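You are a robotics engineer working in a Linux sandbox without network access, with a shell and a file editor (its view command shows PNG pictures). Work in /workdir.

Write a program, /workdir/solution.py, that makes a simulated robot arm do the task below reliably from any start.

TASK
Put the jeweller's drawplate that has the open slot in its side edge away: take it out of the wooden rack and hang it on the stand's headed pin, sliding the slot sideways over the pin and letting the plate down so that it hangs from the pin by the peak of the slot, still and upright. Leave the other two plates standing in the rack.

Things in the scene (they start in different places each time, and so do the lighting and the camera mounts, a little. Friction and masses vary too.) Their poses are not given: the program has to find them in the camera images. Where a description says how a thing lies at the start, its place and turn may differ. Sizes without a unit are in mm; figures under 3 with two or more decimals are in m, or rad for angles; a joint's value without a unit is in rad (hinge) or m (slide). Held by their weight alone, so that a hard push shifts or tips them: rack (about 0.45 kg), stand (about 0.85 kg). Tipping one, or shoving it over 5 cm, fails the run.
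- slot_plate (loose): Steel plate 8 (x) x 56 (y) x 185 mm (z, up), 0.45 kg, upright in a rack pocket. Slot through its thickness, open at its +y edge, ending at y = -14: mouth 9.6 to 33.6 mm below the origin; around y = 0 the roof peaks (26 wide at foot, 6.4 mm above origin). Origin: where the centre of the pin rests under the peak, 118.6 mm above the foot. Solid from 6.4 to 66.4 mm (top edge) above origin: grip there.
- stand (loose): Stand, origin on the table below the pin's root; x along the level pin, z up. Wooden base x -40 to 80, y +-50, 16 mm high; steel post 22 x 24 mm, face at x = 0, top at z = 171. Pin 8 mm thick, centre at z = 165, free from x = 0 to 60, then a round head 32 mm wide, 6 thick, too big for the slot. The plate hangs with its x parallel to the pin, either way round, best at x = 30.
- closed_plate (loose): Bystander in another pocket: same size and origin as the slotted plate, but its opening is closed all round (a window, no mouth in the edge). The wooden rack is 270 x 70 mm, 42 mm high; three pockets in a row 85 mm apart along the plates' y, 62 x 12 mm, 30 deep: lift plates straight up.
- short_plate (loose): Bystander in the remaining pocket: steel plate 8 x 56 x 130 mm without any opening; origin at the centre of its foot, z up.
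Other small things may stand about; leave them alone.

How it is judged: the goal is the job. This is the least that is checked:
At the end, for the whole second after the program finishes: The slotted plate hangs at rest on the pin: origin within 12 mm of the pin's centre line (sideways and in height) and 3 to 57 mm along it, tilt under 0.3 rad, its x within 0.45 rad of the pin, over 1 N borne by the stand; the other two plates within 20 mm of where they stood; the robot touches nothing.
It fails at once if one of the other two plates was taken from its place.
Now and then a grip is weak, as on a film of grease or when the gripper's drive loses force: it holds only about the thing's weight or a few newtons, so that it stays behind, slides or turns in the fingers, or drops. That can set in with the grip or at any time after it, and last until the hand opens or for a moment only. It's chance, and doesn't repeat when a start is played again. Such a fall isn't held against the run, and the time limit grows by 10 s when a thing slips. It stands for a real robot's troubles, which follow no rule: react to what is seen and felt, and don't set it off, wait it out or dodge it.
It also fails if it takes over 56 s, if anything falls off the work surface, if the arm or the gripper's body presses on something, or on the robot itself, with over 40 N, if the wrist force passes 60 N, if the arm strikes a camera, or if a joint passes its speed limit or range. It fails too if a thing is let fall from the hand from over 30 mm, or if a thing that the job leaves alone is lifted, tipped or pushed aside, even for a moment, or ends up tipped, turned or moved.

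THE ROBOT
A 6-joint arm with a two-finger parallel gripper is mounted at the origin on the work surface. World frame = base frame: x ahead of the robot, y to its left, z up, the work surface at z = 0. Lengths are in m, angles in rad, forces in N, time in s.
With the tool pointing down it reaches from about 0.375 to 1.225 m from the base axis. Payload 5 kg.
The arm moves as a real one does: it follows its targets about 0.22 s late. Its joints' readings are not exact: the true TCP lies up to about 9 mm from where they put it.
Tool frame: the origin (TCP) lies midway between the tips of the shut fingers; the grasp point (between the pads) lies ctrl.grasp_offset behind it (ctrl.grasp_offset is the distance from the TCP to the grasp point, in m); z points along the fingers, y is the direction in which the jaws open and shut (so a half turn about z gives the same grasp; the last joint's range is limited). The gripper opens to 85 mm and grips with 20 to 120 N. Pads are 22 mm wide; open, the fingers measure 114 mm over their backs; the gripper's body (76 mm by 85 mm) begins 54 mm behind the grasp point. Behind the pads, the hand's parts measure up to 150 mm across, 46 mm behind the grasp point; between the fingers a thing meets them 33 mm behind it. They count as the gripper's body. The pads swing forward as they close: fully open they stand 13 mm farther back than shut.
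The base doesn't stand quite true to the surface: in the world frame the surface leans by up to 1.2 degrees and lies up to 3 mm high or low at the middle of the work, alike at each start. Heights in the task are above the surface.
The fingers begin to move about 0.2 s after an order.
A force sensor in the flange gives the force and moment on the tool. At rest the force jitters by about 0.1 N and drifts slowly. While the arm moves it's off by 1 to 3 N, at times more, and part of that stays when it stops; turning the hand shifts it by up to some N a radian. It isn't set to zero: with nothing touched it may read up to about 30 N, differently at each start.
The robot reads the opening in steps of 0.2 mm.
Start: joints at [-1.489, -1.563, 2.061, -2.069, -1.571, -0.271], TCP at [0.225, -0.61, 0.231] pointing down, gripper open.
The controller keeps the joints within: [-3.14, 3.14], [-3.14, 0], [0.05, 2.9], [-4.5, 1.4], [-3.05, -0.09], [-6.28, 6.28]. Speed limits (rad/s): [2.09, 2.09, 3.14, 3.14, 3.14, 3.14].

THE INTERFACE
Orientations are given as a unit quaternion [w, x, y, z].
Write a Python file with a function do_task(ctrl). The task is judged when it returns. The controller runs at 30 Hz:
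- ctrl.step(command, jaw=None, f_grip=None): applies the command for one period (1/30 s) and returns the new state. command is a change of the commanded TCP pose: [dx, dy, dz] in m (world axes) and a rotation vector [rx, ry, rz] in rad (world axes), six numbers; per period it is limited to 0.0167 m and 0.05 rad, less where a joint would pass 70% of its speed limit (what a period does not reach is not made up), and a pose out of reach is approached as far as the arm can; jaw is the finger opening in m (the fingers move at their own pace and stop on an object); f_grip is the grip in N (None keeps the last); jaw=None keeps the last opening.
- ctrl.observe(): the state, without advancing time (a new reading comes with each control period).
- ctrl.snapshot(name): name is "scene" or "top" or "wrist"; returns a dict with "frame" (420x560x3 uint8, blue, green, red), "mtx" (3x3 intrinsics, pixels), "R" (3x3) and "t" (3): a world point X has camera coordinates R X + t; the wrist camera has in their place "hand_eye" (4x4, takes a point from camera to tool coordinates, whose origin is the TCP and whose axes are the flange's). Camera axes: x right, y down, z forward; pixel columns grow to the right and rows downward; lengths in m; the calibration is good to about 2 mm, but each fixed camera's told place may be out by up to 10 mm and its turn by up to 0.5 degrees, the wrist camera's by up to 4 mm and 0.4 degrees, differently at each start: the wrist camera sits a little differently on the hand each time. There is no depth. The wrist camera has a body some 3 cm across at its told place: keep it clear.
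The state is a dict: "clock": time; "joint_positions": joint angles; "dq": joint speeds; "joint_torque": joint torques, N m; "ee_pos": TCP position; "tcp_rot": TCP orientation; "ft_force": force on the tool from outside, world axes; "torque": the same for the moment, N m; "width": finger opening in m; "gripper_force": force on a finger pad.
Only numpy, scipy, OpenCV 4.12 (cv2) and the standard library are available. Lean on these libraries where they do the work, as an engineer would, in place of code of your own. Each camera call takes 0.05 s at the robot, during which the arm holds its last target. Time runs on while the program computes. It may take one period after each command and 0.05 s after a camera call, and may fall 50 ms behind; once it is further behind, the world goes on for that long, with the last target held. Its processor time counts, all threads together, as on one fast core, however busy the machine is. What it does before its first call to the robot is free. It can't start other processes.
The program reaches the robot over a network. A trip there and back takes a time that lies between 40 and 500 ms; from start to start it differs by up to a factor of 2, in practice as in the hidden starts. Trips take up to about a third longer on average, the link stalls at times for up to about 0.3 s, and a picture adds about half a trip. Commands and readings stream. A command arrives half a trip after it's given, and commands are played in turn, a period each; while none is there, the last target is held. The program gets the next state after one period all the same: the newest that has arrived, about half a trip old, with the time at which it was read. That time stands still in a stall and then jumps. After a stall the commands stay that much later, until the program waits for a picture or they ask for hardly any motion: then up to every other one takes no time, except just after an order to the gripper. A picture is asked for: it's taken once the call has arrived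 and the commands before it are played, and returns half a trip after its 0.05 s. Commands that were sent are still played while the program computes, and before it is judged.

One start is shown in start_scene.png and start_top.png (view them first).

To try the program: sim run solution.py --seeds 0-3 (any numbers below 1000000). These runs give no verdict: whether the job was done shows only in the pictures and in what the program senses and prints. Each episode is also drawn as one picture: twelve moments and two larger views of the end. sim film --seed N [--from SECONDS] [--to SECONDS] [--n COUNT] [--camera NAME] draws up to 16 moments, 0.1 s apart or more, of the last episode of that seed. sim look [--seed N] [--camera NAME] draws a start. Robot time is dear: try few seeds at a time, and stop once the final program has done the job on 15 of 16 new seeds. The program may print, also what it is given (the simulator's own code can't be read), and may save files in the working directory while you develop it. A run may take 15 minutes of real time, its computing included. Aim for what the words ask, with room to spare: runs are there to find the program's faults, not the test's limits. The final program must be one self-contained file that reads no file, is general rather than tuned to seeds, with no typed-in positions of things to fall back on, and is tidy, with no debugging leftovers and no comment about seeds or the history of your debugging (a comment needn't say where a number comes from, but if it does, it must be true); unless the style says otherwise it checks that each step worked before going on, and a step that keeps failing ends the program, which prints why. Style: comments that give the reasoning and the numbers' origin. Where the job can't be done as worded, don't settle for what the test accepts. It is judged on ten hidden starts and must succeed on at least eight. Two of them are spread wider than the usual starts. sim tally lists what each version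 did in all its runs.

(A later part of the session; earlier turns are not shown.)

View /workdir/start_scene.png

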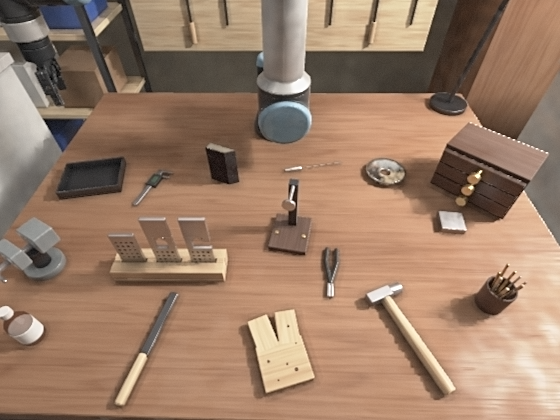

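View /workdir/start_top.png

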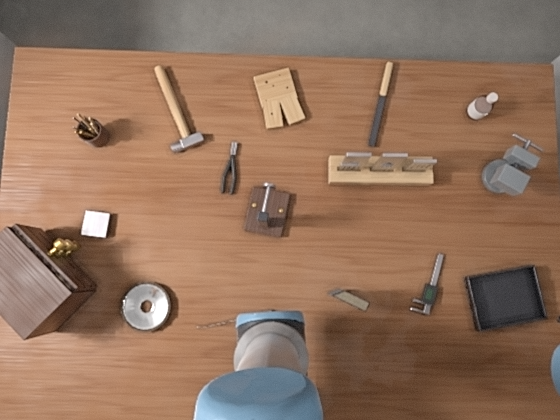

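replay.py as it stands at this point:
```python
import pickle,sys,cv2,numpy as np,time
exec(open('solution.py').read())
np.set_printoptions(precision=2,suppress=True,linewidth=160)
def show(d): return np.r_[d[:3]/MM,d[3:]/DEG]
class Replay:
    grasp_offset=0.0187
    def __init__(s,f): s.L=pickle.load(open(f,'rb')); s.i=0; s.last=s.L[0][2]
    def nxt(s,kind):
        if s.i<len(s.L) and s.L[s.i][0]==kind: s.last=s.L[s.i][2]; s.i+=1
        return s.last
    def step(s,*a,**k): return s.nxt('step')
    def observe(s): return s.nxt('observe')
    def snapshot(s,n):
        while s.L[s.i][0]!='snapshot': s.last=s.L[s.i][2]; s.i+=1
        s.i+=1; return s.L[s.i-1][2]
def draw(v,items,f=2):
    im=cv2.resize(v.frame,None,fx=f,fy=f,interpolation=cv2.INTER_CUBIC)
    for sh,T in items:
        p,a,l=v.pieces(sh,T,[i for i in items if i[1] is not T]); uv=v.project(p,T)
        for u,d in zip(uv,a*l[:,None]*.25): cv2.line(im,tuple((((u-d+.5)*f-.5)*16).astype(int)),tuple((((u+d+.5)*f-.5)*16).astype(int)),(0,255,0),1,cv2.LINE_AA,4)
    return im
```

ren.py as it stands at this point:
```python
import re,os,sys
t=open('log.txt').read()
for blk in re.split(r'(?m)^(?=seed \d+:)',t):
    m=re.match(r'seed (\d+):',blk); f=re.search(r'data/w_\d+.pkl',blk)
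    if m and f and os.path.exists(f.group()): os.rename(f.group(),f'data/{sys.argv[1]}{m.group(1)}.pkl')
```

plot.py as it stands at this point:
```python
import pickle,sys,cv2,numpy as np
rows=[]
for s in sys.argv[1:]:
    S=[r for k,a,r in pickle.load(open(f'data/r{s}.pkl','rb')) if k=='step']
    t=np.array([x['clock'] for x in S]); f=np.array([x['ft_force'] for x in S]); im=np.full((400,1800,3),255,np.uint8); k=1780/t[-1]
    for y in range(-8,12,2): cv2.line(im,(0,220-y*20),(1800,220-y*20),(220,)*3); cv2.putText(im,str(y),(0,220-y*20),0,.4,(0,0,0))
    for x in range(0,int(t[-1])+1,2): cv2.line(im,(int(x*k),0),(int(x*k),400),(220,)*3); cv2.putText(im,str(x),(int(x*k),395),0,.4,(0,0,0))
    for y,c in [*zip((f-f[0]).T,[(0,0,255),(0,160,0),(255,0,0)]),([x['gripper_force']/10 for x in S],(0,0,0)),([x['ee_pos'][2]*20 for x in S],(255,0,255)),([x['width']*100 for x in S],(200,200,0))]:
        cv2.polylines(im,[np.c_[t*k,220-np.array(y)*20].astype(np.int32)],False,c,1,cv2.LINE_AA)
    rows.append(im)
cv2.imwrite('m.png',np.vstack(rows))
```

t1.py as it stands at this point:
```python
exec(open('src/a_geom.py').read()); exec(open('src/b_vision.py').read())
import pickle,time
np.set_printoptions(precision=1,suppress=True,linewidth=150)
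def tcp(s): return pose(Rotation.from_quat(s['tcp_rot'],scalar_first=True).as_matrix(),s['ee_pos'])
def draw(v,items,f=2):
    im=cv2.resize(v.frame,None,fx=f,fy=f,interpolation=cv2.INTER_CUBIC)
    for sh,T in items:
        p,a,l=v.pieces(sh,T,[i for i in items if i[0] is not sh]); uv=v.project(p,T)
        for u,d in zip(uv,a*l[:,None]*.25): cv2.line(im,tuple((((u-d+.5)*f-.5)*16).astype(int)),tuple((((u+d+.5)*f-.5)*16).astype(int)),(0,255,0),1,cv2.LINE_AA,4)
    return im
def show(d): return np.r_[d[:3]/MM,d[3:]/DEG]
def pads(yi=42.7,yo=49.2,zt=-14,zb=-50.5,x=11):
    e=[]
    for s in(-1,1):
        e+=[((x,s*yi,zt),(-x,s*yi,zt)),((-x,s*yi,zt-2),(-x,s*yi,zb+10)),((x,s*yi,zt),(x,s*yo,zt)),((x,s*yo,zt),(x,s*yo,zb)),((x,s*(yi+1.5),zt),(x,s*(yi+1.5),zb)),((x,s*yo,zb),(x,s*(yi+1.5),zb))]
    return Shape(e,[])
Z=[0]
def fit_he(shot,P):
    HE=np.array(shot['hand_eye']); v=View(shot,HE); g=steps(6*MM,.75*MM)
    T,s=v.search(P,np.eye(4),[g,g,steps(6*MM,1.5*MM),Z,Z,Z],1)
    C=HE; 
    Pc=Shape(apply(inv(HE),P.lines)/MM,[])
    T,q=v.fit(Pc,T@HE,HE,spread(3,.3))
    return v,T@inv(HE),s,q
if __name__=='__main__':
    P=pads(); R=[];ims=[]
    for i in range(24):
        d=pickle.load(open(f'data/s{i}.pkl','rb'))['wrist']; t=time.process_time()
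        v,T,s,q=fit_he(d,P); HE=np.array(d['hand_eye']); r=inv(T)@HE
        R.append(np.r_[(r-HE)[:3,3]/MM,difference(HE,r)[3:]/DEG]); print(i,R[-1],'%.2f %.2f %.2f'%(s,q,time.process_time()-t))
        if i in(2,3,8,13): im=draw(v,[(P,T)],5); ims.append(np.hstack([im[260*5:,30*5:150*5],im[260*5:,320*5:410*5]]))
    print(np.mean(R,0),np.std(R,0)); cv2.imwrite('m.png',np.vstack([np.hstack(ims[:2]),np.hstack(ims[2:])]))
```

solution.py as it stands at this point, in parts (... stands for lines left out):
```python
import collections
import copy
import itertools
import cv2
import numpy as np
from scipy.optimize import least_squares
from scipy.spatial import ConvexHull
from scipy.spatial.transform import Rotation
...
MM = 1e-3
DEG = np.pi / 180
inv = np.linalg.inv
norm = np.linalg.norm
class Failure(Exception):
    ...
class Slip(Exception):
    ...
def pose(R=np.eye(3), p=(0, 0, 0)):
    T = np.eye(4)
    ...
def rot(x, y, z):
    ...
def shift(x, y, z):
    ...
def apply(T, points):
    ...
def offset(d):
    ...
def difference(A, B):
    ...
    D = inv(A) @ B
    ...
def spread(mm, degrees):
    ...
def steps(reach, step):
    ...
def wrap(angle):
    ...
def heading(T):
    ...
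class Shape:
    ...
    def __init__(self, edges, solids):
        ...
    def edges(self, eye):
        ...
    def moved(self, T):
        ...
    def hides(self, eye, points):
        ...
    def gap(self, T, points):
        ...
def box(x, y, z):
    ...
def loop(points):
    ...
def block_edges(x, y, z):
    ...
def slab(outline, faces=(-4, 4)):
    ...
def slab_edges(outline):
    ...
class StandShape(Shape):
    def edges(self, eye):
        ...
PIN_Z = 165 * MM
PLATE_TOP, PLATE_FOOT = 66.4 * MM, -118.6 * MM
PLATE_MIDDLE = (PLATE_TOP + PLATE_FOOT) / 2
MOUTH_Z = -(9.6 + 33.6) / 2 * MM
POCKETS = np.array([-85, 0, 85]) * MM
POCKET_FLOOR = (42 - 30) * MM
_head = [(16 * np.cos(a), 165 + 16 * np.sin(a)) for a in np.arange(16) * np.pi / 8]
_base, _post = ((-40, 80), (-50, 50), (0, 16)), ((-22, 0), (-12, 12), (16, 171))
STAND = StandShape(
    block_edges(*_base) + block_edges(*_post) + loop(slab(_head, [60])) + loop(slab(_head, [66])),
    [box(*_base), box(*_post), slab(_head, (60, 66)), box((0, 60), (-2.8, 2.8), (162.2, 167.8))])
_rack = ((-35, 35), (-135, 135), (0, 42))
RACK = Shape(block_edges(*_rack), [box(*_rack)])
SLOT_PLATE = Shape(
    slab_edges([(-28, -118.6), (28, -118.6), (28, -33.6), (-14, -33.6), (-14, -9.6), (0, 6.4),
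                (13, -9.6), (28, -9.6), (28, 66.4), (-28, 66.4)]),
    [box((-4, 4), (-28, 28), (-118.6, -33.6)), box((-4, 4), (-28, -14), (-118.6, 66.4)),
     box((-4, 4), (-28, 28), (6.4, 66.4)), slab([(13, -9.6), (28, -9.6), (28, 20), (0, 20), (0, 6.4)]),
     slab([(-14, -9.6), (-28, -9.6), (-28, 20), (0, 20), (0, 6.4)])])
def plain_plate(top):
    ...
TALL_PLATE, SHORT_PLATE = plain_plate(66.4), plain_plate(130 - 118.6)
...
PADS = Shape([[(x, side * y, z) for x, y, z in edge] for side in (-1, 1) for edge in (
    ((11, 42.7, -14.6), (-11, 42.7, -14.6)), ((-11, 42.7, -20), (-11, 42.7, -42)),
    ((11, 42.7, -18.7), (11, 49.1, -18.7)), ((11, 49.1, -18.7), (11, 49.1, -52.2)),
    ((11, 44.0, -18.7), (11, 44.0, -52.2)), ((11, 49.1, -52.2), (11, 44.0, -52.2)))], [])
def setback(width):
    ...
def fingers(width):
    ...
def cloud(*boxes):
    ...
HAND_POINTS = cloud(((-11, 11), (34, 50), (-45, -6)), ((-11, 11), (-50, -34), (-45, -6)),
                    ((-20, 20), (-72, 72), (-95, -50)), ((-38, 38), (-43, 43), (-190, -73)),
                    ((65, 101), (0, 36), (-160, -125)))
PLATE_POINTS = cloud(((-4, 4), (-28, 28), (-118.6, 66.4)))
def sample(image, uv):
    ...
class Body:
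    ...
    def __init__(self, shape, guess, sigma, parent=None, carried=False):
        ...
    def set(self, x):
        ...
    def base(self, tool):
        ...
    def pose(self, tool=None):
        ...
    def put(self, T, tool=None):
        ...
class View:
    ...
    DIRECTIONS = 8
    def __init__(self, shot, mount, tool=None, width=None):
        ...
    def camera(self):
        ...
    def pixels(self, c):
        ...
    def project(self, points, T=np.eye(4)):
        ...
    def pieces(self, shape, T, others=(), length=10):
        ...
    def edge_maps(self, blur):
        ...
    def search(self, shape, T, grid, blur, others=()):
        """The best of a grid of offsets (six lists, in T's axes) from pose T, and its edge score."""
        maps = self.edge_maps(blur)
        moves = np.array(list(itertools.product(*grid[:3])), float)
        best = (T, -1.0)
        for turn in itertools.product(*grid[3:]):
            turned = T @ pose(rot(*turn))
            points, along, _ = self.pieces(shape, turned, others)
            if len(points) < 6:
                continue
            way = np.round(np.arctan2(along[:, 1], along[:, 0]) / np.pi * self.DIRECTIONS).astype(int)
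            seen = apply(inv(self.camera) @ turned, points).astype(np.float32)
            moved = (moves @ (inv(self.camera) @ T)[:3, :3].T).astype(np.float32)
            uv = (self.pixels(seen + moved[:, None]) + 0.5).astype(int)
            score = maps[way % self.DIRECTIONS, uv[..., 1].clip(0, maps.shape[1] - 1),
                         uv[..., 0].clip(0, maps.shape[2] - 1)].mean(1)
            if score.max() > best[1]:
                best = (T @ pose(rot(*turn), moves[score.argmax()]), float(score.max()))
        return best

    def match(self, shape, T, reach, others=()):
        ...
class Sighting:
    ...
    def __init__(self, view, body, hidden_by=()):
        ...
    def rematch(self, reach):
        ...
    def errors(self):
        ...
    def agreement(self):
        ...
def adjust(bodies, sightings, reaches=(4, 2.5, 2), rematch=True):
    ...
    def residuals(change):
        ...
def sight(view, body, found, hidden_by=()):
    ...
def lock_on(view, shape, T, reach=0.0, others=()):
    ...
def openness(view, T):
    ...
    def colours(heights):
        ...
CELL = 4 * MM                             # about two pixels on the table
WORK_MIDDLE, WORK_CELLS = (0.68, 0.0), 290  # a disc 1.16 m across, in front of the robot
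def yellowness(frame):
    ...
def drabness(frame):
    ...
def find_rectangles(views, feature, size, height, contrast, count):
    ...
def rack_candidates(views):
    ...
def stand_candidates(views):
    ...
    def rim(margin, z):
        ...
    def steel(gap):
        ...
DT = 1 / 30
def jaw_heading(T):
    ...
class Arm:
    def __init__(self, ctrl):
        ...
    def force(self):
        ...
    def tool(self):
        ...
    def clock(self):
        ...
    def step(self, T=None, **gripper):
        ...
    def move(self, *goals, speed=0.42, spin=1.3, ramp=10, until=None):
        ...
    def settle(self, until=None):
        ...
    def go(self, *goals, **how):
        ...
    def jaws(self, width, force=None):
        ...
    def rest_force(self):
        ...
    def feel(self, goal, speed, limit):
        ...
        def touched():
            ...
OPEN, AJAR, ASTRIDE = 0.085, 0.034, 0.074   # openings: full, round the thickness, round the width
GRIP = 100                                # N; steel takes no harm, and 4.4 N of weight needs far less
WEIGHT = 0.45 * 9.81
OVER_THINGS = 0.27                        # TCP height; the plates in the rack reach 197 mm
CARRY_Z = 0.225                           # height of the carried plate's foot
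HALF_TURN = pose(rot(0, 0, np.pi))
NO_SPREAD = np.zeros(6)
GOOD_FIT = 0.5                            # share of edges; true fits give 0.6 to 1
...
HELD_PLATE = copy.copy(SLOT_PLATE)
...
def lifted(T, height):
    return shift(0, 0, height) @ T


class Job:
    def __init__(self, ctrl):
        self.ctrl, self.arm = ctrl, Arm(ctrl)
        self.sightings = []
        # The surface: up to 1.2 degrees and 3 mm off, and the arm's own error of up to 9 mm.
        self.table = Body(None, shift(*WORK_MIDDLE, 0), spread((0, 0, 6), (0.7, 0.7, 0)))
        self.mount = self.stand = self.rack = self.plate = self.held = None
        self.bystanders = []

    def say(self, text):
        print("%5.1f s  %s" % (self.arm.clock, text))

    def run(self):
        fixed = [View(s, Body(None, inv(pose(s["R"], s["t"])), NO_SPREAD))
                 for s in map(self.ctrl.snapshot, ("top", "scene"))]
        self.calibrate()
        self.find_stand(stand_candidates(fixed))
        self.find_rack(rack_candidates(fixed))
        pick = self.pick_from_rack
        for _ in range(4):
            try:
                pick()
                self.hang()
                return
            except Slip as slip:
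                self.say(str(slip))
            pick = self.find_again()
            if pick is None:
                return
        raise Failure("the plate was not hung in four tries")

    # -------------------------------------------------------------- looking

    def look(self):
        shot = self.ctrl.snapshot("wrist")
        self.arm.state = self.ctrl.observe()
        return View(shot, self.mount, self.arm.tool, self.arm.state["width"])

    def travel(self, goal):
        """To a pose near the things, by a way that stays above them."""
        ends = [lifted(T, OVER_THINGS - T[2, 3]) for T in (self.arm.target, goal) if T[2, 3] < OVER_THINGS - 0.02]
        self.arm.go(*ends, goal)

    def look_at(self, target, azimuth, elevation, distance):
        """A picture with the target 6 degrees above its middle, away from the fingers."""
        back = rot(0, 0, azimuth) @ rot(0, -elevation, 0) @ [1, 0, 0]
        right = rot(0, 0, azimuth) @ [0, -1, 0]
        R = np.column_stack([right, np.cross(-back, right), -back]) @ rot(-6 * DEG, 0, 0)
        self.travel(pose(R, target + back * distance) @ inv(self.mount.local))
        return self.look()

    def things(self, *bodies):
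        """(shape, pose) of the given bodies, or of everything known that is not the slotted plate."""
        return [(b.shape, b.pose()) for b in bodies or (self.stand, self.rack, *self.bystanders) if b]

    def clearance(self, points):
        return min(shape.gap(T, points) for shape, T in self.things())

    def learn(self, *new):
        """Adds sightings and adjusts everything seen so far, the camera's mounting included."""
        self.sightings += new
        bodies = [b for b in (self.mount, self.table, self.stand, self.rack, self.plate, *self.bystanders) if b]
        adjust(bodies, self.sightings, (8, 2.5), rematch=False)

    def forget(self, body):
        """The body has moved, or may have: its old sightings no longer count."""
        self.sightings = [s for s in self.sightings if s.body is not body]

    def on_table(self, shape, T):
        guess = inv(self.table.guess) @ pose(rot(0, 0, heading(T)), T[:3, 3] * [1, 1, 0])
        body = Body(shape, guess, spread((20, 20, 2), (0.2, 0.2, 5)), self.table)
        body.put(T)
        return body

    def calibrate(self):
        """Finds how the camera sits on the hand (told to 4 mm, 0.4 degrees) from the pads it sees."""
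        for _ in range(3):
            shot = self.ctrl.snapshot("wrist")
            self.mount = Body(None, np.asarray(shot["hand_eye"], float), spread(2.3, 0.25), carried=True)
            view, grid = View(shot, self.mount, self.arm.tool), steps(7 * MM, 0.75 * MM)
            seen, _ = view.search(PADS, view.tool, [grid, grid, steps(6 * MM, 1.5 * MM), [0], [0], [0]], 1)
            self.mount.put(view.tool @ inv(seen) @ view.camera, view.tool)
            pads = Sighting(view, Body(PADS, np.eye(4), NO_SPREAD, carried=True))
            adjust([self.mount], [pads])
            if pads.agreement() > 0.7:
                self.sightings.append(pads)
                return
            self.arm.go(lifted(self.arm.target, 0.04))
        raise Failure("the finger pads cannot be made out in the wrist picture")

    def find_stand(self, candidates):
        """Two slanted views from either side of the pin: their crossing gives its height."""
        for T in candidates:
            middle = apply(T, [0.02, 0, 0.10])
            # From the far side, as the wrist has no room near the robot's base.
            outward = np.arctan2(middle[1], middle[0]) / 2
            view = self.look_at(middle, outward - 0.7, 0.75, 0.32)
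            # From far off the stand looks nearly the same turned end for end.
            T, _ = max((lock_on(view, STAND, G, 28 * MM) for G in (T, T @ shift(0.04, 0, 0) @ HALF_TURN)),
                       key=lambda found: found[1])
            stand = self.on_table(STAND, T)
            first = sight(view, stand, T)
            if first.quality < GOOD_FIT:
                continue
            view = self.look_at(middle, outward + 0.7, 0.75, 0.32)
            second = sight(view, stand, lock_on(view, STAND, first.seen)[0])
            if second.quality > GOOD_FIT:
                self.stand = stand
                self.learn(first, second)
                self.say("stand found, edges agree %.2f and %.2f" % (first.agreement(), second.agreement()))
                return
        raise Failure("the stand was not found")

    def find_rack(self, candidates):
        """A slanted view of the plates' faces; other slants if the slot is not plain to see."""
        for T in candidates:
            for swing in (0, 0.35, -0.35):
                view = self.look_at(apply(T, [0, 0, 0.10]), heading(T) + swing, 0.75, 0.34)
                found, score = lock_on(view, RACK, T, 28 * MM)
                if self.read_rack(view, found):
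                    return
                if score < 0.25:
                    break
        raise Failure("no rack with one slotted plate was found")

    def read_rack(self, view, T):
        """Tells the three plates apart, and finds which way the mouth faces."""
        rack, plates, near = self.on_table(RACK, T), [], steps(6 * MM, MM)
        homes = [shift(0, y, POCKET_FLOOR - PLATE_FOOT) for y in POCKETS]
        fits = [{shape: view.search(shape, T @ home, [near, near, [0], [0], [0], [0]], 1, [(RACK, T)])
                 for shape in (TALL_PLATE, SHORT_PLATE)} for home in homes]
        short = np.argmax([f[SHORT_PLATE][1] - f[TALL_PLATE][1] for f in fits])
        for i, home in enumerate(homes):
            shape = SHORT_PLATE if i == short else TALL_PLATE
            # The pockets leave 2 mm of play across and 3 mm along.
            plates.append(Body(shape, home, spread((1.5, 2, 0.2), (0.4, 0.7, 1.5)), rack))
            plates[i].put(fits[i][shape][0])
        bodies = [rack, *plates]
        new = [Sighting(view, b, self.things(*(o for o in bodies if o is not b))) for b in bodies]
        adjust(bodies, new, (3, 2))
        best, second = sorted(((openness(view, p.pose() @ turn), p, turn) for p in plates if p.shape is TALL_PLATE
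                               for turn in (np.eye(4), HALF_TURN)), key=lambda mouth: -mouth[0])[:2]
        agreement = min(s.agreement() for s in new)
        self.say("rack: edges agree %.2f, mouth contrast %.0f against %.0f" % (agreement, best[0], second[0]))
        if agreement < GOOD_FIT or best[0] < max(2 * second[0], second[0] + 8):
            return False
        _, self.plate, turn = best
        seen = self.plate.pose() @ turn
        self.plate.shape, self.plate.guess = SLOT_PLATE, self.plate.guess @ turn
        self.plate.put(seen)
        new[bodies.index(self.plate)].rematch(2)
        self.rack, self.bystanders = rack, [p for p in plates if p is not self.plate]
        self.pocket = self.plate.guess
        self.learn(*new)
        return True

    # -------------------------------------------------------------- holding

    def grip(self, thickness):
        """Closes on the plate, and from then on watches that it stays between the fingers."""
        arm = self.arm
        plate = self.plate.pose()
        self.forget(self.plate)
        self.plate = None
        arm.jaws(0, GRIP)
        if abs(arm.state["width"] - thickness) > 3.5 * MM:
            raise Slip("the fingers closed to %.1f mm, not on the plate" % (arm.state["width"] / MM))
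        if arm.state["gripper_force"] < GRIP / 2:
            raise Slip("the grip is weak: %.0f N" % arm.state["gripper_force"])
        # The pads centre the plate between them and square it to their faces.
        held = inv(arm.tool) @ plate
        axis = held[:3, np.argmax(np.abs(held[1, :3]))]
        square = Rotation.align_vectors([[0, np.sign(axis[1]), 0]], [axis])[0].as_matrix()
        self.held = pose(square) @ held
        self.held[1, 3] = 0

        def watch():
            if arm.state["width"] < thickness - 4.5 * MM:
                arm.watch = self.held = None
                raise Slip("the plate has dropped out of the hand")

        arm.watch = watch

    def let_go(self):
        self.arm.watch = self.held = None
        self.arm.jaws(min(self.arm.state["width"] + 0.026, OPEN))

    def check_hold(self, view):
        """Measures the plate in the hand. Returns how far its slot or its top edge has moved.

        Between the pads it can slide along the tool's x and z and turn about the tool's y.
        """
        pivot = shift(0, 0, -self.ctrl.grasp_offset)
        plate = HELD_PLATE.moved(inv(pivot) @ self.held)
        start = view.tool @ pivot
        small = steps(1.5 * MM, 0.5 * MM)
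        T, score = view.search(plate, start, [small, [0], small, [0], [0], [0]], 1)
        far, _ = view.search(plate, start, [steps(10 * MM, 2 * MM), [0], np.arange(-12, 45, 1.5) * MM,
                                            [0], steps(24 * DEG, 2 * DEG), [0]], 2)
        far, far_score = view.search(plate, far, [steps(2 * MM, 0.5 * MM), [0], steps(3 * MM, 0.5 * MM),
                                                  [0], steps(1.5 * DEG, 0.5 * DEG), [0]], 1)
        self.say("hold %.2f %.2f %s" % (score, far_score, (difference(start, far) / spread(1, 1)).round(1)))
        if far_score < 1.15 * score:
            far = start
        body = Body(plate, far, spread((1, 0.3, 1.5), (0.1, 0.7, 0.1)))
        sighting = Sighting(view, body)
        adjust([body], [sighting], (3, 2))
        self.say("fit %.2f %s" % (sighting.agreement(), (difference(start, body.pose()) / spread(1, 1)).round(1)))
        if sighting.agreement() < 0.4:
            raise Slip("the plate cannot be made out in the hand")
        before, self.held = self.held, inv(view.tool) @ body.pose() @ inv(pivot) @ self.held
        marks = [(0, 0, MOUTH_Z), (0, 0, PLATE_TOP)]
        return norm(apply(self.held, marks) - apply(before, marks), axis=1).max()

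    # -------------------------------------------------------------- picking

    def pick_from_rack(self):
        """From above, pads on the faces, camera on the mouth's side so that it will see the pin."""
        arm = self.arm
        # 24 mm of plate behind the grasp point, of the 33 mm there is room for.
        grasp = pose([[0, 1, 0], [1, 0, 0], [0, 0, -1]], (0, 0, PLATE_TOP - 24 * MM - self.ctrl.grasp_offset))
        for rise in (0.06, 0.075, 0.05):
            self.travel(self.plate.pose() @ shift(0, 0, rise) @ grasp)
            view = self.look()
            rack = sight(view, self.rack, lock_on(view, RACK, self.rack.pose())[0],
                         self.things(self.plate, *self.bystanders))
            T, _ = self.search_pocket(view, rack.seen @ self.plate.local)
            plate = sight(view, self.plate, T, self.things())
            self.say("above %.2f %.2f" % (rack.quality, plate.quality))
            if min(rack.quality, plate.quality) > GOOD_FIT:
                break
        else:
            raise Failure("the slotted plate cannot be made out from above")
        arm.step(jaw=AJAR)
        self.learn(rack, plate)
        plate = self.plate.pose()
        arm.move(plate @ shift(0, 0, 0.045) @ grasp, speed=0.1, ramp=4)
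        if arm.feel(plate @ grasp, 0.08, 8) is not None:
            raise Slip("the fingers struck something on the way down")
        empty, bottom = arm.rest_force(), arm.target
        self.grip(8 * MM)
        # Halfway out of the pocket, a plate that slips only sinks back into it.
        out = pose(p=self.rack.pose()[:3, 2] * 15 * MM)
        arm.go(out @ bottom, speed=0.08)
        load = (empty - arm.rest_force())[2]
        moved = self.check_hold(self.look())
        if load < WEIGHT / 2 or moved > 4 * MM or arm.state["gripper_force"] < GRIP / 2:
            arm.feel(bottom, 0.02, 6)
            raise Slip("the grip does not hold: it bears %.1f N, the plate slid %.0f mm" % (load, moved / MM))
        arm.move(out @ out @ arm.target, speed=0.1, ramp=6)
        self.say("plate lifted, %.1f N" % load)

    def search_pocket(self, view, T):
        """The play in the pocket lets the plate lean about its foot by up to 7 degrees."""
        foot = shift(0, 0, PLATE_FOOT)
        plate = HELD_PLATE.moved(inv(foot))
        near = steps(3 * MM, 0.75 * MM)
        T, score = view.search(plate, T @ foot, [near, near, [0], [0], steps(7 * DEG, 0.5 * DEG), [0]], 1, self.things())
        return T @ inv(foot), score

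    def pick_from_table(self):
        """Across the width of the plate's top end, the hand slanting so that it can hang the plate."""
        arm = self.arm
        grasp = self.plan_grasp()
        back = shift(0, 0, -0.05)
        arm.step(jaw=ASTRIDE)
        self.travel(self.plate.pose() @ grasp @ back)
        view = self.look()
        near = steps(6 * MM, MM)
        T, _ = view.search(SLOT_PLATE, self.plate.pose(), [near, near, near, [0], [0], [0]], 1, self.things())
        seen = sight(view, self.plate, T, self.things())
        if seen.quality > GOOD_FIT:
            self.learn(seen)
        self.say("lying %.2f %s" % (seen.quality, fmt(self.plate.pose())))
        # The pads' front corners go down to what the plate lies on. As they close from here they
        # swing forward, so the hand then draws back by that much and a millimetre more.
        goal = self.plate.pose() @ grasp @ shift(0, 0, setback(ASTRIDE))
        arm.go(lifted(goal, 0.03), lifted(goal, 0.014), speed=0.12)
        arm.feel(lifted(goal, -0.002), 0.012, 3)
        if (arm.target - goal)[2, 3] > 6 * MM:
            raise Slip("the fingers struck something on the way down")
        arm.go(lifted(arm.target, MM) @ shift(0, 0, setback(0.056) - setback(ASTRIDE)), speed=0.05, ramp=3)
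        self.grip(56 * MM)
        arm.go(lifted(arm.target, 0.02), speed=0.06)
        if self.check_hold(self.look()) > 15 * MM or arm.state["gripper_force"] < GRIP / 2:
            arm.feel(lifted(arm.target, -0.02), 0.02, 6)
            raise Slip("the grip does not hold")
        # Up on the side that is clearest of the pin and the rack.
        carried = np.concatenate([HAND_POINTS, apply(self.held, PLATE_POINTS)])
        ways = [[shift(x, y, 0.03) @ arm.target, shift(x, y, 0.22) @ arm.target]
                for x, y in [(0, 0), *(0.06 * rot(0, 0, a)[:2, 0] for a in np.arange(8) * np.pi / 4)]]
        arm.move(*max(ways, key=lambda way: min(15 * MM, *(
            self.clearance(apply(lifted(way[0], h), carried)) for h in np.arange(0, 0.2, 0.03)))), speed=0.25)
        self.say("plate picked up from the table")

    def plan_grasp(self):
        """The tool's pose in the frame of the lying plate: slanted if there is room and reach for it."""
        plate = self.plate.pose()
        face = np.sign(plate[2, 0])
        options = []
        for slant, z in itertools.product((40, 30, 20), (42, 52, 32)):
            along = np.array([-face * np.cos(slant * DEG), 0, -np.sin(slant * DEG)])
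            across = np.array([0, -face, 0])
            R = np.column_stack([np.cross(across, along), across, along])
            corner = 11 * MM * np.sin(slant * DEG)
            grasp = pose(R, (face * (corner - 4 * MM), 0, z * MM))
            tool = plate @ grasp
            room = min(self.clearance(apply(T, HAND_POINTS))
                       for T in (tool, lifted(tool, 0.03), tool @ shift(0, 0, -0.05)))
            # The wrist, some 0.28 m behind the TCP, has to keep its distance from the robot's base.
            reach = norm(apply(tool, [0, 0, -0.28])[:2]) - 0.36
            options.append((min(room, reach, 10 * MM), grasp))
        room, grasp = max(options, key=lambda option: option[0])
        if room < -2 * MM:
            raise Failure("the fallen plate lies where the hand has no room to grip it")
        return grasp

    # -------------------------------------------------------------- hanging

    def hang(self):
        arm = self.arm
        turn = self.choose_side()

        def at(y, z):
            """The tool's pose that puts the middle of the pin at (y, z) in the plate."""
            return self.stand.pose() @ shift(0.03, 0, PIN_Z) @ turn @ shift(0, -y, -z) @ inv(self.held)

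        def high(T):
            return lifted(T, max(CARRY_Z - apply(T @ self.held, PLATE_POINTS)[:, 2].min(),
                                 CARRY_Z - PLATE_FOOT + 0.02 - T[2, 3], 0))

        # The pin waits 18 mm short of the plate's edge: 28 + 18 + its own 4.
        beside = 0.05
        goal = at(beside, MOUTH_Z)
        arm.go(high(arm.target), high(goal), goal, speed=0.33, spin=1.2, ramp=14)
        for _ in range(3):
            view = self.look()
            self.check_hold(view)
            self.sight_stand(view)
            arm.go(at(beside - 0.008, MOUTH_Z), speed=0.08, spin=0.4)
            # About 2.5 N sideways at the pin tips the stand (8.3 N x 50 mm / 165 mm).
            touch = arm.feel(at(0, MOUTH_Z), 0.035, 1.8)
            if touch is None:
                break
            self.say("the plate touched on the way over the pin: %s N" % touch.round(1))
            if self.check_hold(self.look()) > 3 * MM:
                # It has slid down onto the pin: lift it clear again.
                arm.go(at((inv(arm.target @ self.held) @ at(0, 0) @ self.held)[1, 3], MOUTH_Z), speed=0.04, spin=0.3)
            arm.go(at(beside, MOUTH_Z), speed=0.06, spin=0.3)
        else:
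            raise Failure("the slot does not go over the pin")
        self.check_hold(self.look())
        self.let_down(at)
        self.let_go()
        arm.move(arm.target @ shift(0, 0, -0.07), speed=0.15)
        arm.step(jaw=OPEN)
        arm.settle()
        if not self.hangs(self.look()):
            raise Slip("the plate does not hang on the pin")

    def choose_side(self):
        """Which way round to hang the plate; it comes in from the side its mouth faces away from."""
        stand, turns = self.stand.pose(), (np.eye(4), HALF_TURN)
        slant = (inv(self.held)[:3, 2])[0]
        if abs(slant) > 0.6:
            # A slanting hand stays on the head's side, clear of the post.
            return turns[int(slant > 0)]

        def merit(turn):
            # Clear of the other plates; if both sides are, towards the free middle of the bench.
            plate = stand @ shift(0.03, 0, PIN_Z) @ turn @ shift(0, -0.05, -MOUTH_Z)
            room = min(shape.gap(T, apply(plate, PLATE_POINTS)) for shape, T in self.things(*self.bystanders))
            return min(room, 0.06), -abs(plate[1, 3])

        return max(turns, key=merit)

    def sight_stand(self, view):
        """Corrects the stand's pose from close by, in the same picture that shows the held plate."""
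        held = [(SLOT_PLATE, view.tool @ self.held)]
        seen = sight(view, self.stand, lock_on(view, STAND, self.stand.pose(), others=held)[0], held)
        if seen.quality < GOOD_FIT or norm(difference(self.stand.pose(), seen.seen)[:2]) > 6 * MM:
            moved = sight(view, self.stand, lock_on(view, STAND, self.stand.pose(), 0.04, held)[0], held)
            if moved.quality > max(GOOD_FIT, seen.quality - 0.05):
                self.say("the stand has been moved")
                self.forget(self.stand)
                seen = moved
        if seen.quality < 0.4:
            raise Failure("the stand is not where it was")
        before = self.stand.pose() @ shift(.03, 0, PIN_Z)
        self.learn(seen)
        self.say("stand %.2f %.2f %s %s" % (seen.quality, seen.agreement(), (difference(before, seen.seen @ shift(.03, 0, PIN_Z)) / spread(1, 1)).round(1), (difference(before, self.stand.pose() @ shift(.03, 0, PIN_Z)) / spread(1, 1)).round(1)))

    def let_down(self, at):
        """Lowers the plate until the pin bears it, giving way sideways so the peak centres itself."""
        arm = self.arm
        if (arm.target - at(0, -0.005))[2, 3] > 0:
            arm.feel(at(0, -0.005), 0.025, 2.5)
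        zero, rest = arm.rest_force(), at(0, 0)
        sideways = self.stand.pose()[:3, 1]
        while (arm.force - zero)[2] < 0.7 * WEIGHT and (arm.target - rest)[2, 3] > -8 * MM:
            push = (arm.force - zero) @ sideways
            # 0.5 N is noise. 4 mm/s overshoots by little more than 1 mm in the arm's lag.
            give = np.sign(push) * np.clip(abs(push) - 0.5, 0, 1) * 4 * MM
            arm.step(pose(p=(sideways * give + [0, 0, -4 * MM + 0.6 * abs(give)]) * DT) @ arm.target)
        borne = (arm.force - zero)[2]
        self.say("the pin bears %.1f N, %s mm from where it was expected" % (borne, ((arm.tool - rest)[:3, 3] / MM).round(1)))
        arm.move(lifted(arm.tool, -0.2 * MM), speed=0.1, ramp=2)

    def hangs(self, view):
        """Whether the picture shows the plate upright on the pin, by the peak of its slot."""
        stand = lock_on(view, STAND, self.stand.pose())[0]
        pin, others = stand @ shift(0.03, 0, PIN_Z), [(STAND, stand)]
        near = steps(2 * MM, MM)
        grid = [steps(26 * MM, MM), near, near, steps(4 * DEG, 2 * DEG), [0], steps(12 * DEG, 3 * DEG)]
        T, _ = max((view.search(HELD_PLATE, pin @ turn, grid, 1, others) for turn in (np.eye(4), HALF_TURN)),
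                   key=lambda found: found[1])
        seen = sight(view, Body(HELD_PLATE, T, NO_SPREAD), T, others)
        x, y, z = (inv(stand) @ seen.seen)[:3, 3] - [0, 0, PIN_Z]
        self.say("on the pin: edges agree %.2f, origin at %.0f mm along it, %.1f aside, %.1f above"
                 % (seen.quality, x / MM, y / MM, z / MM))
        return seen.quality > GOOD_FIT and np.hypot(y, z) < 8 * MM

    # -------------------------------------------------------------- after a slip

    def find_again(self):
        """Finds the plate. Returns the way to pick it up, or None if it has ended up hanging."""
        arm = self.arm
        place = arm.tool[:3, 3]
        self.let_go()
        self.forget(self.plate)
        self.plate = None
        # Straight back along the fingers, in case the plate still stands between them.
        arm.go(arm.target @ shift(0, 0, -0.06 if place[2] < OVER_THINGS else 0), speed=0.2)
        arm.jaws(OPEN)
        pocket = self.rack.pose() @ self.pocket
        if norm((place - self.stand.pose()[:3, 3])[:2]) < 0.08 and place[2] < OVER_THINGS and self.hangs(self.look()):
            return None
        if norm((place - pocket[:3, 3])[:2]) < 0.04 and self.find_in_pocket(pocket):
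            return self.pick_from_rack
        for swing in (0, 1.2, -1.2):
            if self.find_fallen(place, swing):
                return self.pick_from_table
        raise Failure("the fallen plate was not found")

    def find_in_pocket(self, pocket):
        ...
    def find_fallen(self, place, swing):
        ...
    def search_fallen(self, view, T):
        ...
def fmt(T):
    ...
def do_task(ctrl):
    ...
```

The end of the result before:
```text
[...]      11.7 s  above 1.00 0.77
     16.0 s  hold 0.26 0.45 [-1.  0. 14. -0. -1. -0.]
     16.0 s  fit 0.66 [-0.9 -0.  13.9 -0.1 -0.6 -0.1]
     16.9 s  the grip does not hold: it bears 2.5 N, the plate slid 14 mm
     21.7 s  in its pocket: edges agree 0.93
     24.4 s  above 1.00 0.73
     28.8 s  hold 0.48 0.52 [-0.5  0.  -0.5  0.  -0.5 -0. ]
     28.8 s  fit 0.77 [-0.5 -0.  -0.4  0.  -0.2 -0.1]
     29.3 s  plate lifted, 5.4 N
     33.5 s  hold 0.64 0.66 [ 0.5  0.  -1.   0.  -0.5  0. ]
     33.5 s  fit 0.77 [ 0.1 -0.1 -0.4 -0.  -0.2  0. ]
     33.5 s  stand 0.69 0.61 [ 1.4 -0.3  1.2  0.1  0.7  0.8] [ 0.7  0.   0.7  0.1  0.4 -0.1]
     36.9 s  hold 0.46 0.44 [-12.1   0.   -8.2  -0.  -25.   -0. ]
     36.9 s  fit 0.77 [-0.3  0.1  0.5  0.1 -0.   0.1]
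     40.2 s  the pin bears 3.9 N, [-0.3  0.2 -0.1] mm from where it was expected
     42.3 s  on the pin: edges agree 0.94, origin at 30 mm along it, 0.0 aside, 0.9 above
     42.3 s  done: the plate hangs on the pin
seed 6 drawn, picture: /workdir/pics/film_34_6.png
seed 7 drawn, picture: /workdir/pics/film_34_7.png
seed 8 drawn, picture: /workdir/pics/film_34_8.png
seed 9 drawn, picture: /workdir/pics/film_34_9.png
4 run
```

```bash
cd /workdir; cat > t6.py <<'E'
from replay import *
out=[]
for s in map(int,sys.argv[1:]):
    j=Job(Replay(f'data/r{s}.pkl')); j.say=lambda t:0
    ch=j.check_hold
    def f(v):
        h=j.held.copy(); r=ch(v); out.append((s,dict(frame=v.frame,mtx=v.K),j.mount.local.copy(),v.tool,h,j.held.copy(),j.stand.pose())); return r
    j.check_hold=f
    try: j.run()
    except Exception as e: print(s,repr(e))
pickle.dump(out,open('data/hold.pkl','wb'))
ims=[]
for s,sh,m,tool,h,h2,S in out:
    v=View(sh,Body(None,m,NO_SPREAD,carried=True),tool,0.007); ims.append(draw(v,[(SLOT_PLATE,tool@h2)],2.5)[330:,480:740])
while len(ims)%7: ims.append(ims[0]*0)
cv2.imwrite('m.png',np.vstack([np.hstack(ims[i:i+7]) for i in range(0,len(ims),7)]))
E
python3 t6.py 6 7 8 9; python3 plot.py 9; cp m.png m2.png; python3 t6.py 6 7 8 9
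```

View /workdir/m.png

View /workdir/m2.png

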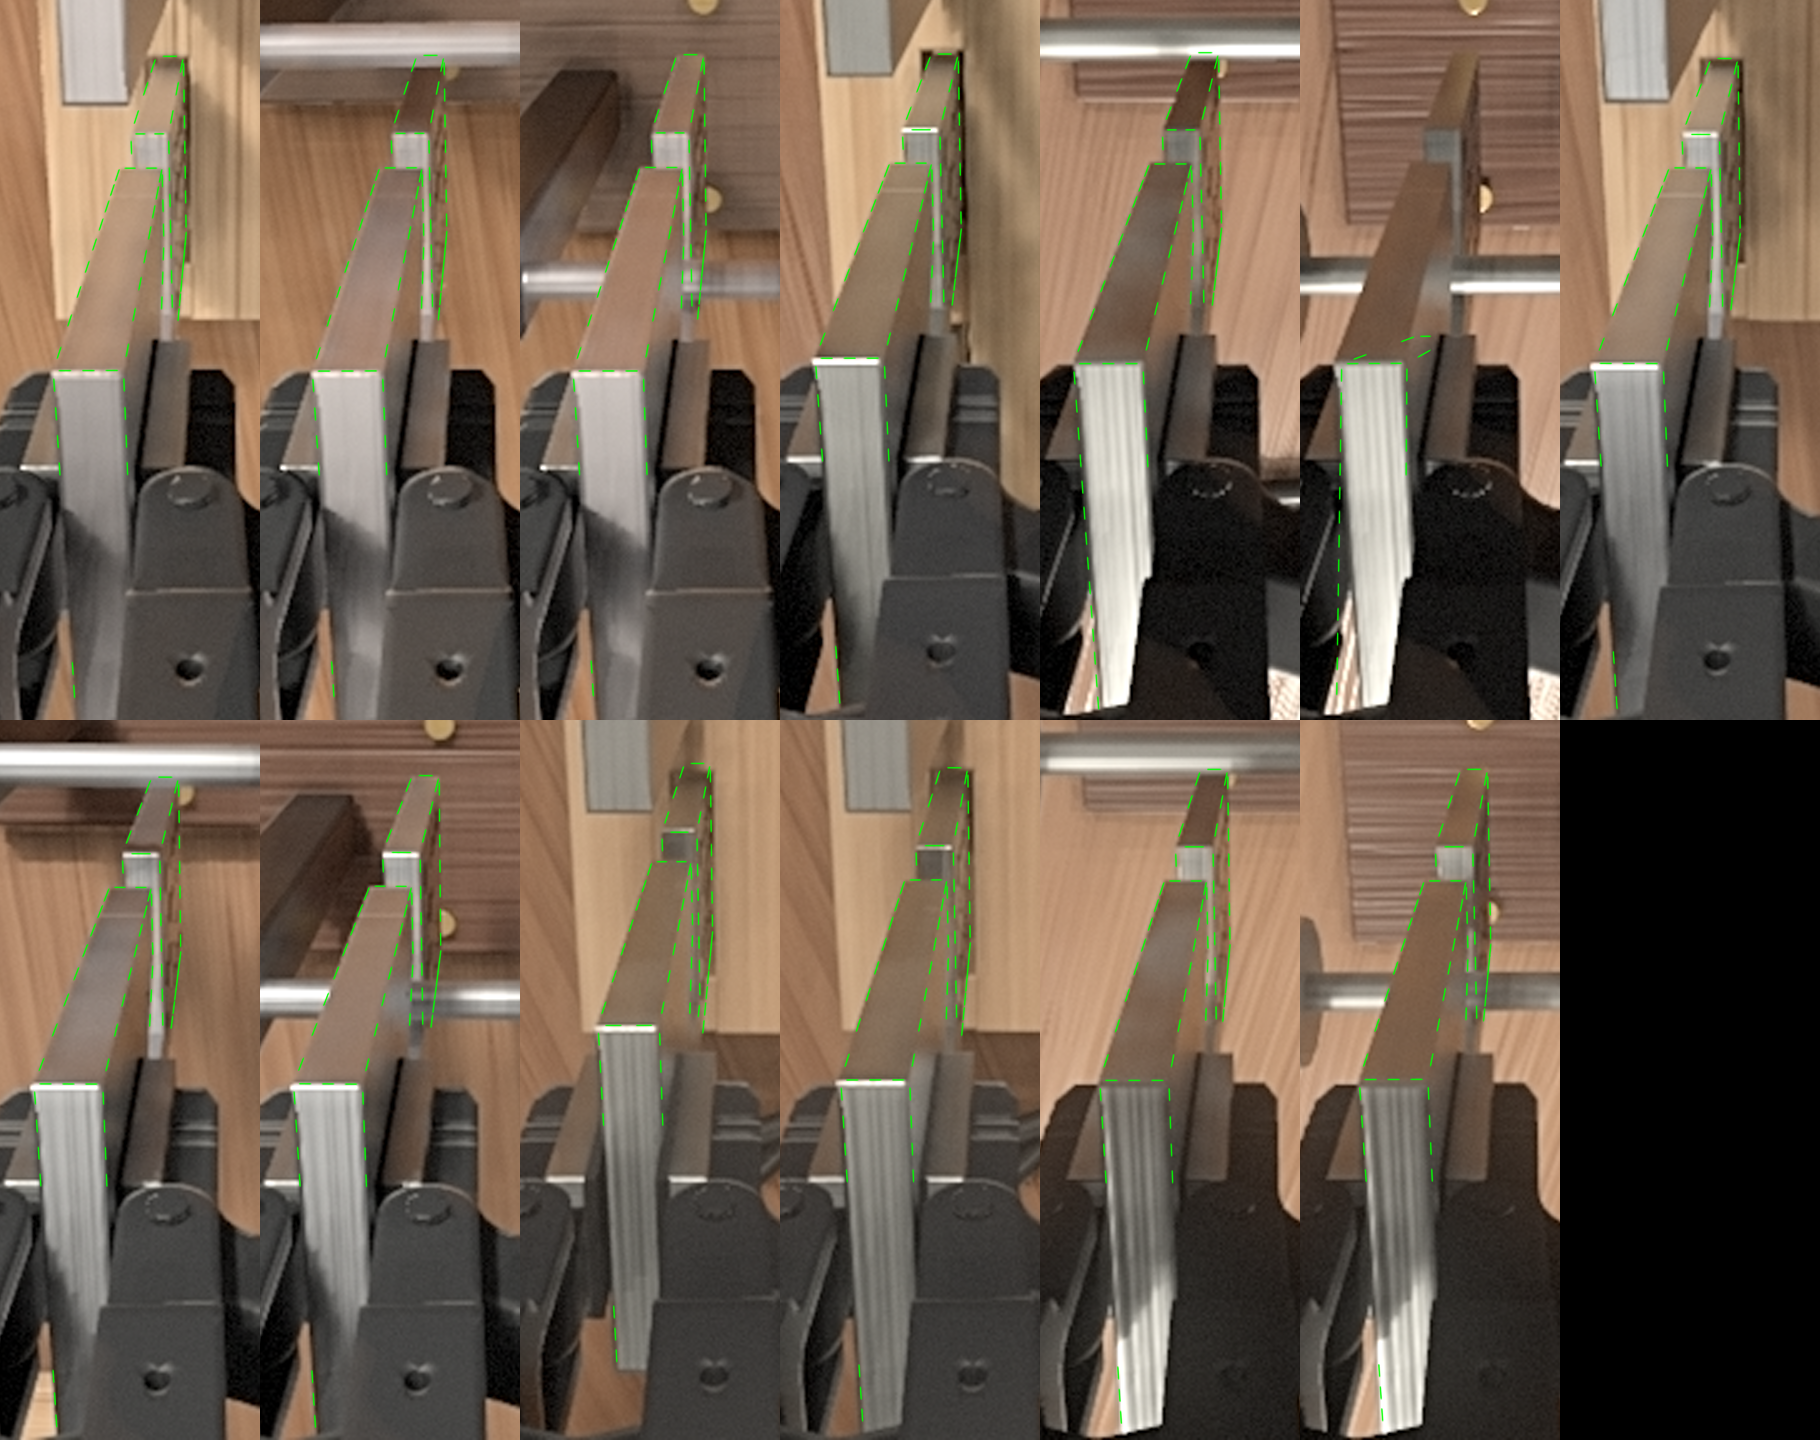

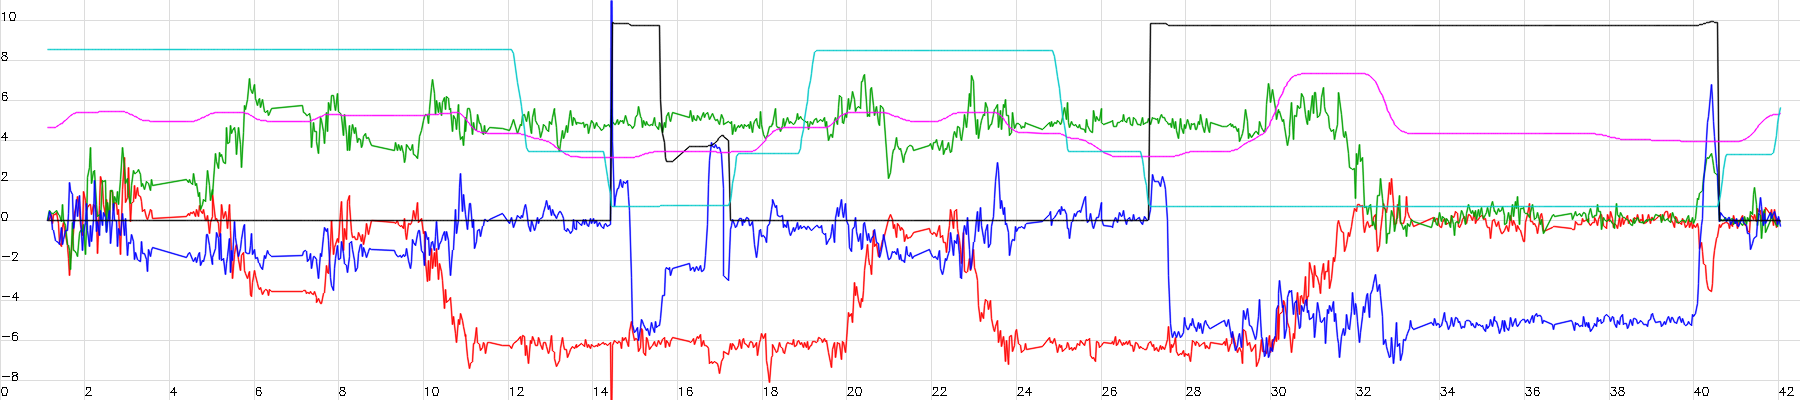

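```bash
cd /workdir; python3 - <<'E'
s=open('src/b_vision.py').read()
s=s.replace('''        best = (T, -1.0)
''','''        best, usual = (T, 0.0), len(self.pieces(shape, T, others)[0])
''').replace('''uv[..., 0].clip(0, maps.shape[2] - 1)].mean(1)
''','''uv[..., 0].clip(0, maps.shape[2] - 1)].sum(1)
            # A pose must not win by hiding most of its edges.
            score /= max(len(points), usual)
''')
open('src/b_vision.py','w').write(s)
s=open('src/e_task.py').read()
a=s.index('        small = steps(1.5 * MM, 0.5 * MM)'); b=s.index('    # -------------------------------------------------------------- picking')
s=s[:a]+'''        slid = view.search(plate, start, [steps(10 * MM, 2 * MM), [0], np.arange(-12, 45, 1.5) * MM,
                                          [0], steps(20 * DEG, 2 * DEG), [0]], 2)[0]
        slid = view.search(plate, slid, [steps(2 * MM, 0.5 * MM), [0], steps(3 * MM, 0.5 * MM),
                                         [0], steps(1.5 * DEG, 0.5 * DEG), [0]], 1)[0]
        fits = []
        for guess, handicap in ((start, 0), (slid, 0.08)):
            body = Body(plate, guess, spread((1, 0.3, 1.5), (0.1, 0.7, 0.1)))
            sighting = Sighting(view, body)
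            adjust([body], [sighting], (3, 2))
            fits.append((sighting.agreement() - handicap, inv(view.tool) @ body.pose() @ inv(pivot) @ self.held))
            self.say("fit %.2f %s" % (sighting.agreement(), (difference(start, body.pose()) / spread(1, 1)).round(1)))
        agreement, held = max(fits, key=lambda fit: fit[0])
        if agreement < 0.35:
            raise Slip("the plate cannot be made out in the hand")
        marks = [(0, 0, MOUTH_Z), (0, 0, PLATE_TOP)]
        moved = norm(apply(held, marks) - apply(self.held, marks), axis=1).max()
        # Below 2.5 mm it is this picture's noise more than a slip.
        if moved > 2.5 * MM:
            self.held = held
        return moved

'''+s[b:]
a=s.index('        arm.move(arm.target @ shift(0, 0, -0.07), speed=0.15)'); b=s.index('    def choose_side')
s=s[:a]+'''        arm.move(arm.target @ shift(0, 0, -0.06), speed=0.15)
        if not self.hangs():
            raise Slip("the plate does not hang on the pin")

'''+s[b:]
a=s.index('    def hangs('); b=s.index('    # -------------------------------------------------------------- after a slip')
s=s[:a]+'''    def hangs(self):
        """Whether a slanted picture shows the plate upright on the pin, by the peak of its slot."""
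        self.arm.step(jaw=OPEN)
        stand = self.stand.pose()
        view = self.look_at(apply(stand, [0.03, 0, 0.14]), heading(stand) + 0.6 * np.sign(-heading(stand)), 0.75, 0.31)
        expected = [(SLOT_PLATE, stand @ shift(0.03, 0, PIN_Z))]
        stand = sight(view, self.stand, lock_on(view, STAND, stand, others=expected)[0], expected).seen
        pin, others = stand @ shift(0.03, 0, PIN_Z), [(STAND, stand)]
        near = steps(2 * MM, MM)
        grid = [steps(26 * MM, MM), near, near, steps(4 * DEG, 2 * DEG), [0], steps(12 * DEG, 4 * DEG)]
        T, _ = max((view.search(SLOT_PLATE, pin @ turn, grid, 1, others) for turn in (np.eye(4), HALF_TURN)),
                   key=lambda found: found[1])
        seen = sight(view, Body(SLOT_PLATE, T, NO_SPREAD), T, others)
        x, y, z = (inv(stand) @ seen.seen)[:3, 3] - [0, 0, PIN_Z]
        self.say("on the pin: edges agree %.2f, origin %.0f mm along it, %.1f aside, %.1f above, tilt %.1f degrees"
                 % (seen.quality, x / MM, y / MM, z / MM, np.arccos(seen.seen[2, 2]) / DEG))
        return seen.quality > GOOD_FIT and np.hypot(y, z) < 8 * MM

'''+s[b:]
s=s.replace("self.hangs(self.look())","self.hangs()")
open('src/e_task.py','w').write(s)
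E
cat > fault.py <<'E'


_inner = do_task
class _Fault:
    def __init__(s, c): s.c, s.grasp_offset, s.n, s.done, s.t0, s.st = c, c.grasp_offset, 0, False, None, c.observe()
    def observe(s): return s.c.observe()
    def snapshot(s, n): return s.c.snapshot(n)
    def step(s, d, **k):
        if s.t0 is None and s.st['gripper_force'] > 50: s.t0 = s.st['clock']
        if not s.done and s.t0 and s.st['clock'] > s.t0 + DELAY:
            s.n += 1
            if s.n == 1: k['jaw'] = 0.0105; print('FAULT', s.st['clock'], s.st['ee_pos'])
            if s.n > PERIODS: k['jaw'] = 0; s.done = True
        s.st = s.c.step(d, **k); return s.st
_plain = _do_task
def _do_task(ctrl): _plain(_Fault(ctrl))
E
cat > gof.sh <<'E'
cat src/*.py > solution.py; (cat solution.py rec.py fault.py; echo "DELAY=$2; PERIODS=$3") > devf.py
sim run devf.py --seeds $1 > log.txt; python3 ren.py r; grep -v 'data/w_\|printed:' log.txt
E
bash gof.sh 10-11 4.3 12; bash gof.sh 12 4.3 2
```

```text
seed 10: stopped at 56.00 s: out of time (56.0 s, 4.26 s of it while the program computed)
  peaks (forces smoothed over 0.04 s; joint_speed as a share of its limit): {'wrist_N': 39.62, 'joint_speed': 0.5}
      7.0 s  stand found, edges agree 0.34 and 0.66
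      9.8 s  rack: edges agree 0.75, mouth contrast 56 against 3
     12.7 s  above 1.00 0.85
     17.0 s  fit 0.87 [ 0.1 -0.2 -1.2 -0.  -0.3  0. ]
     17.0 s  fit 0.83 [ 0.8 -0.1 -2.7 -0.  -0.5  0. ]
     17.6 s  plate lifted, 4.3 N
    FAULT 19.7 [0.51224022 0.11096567 0.36664597]
     20.5 s  the plate has dropped out of the hand
     25.6 s  on the pin: edges agree 0.24, origin 16 mm along it, -1.6 aside, 0.6 above, tilt 1.9 degrees
     27.8 s  fallen [0.76 0.2  0.  ]
     29.9 s  fallen plate: edges agree 0.74, mouth contrast 80
     33.6 s  lying 0.60 [576.8, 78.8, 7.7, 55.7, -12.6, -5.0]
     35.9 s  the fingers struck something on the way down
     40.4 s  fallen [0.85 0.16 0.44]
     42.5 s  fallen plate: edges agree 0.90, mouth contrast 79
     46.0 s  lying 0.90 [588.3, 34.6, 17.0, -57.1, -0.5, 4.7]
     52.0 s  fit 0.86 [ 0.5 -0.2  0.3  0.1 -1.5 -0.2]
     52.0 s  fit 0.84 [ 1.4 -0.3  0.2  0.  -3.3 -0.1]
     53.3 s  plate picked up from the table
seed 11: ran (41.34 s, 3.5 s of it while the program computed)
  peaks (forces smoothed over 0.04 s; joint_speed as a share of its limit): {'wrist_N': 6.51, 'joint_speed': 0.53}
      6.7 s  stand found, edges agree 0.55 and 0.72
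      9.6 s  rack: edges agree 0.77, mouth contrast 39 against 5
     12.3 s  above 0.96 0.82
     16.7 s  fit 0.77 [ 0.1 -0.  -0.5 -0.   0.  -0. ]
     16.7 s  fit 0.82 [ 0.1 -0.1  0.5  0.  -0.3 -0.1]
     17.3 s  plate lifted, 4.8 N
    FAULT 19.4333 [0.47718977 0.08992227 0.36739071]
     20.4 s  the plate has dropped out of the hand
     25.1 s  on the pin: edges agree 0.28, origin 13 mm along it, -1.0 aside, -2.1 above, tilt 2.0 degrees
     26.9 s  fallen [0.3  0.49 0.35]
     28.9 s  fallen plate: edges agree 0.00, mouth contrast 8
     31.3 s  fallen [0.89 0.4  0.27]
     33.7 s  fallen plate: edges agree 0.32, mouth contrast 8
     36.7 s  fallen [0.42 0.34 0.39]
     39.7 s  fallen plate: edges agree 0.49, mouth contrast 5
     39.7 s  stopped: the fallen plate was not found
seed 10 drawn, picture: /workdir/pics/film_36_10.png
seed 11 drawn, picture: /workdir/pics/film_36_11.png
2 run
seed 12: ran (15.56 s, 1.3 s of it while the program computed)
  peaks (forces smoothed over 0.04 s; joint_speed as a share of its limit): {'wrist_N': 1.87, 'joint_speed': 0.31}
      5.3 s  stand found, edges agree 0.54 and 0.65
      7.6 s  rack: edges agree 0.27, mouth contrast 12 against 11
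      9.0 s  rack: edges agree 0.18, mouth contrast 17 against 16
     10.8 s  rack: edges agree 0.25, mouth contrast 15 against 13
     14.0 s  rack: edges agree 0.10, mouth contrast 9 against 7
     14.0 s  stopped: no rack with one slotted plate was found
seed 12 drawn, picture: /workdir/pics/film_37_12.png
1 run
```

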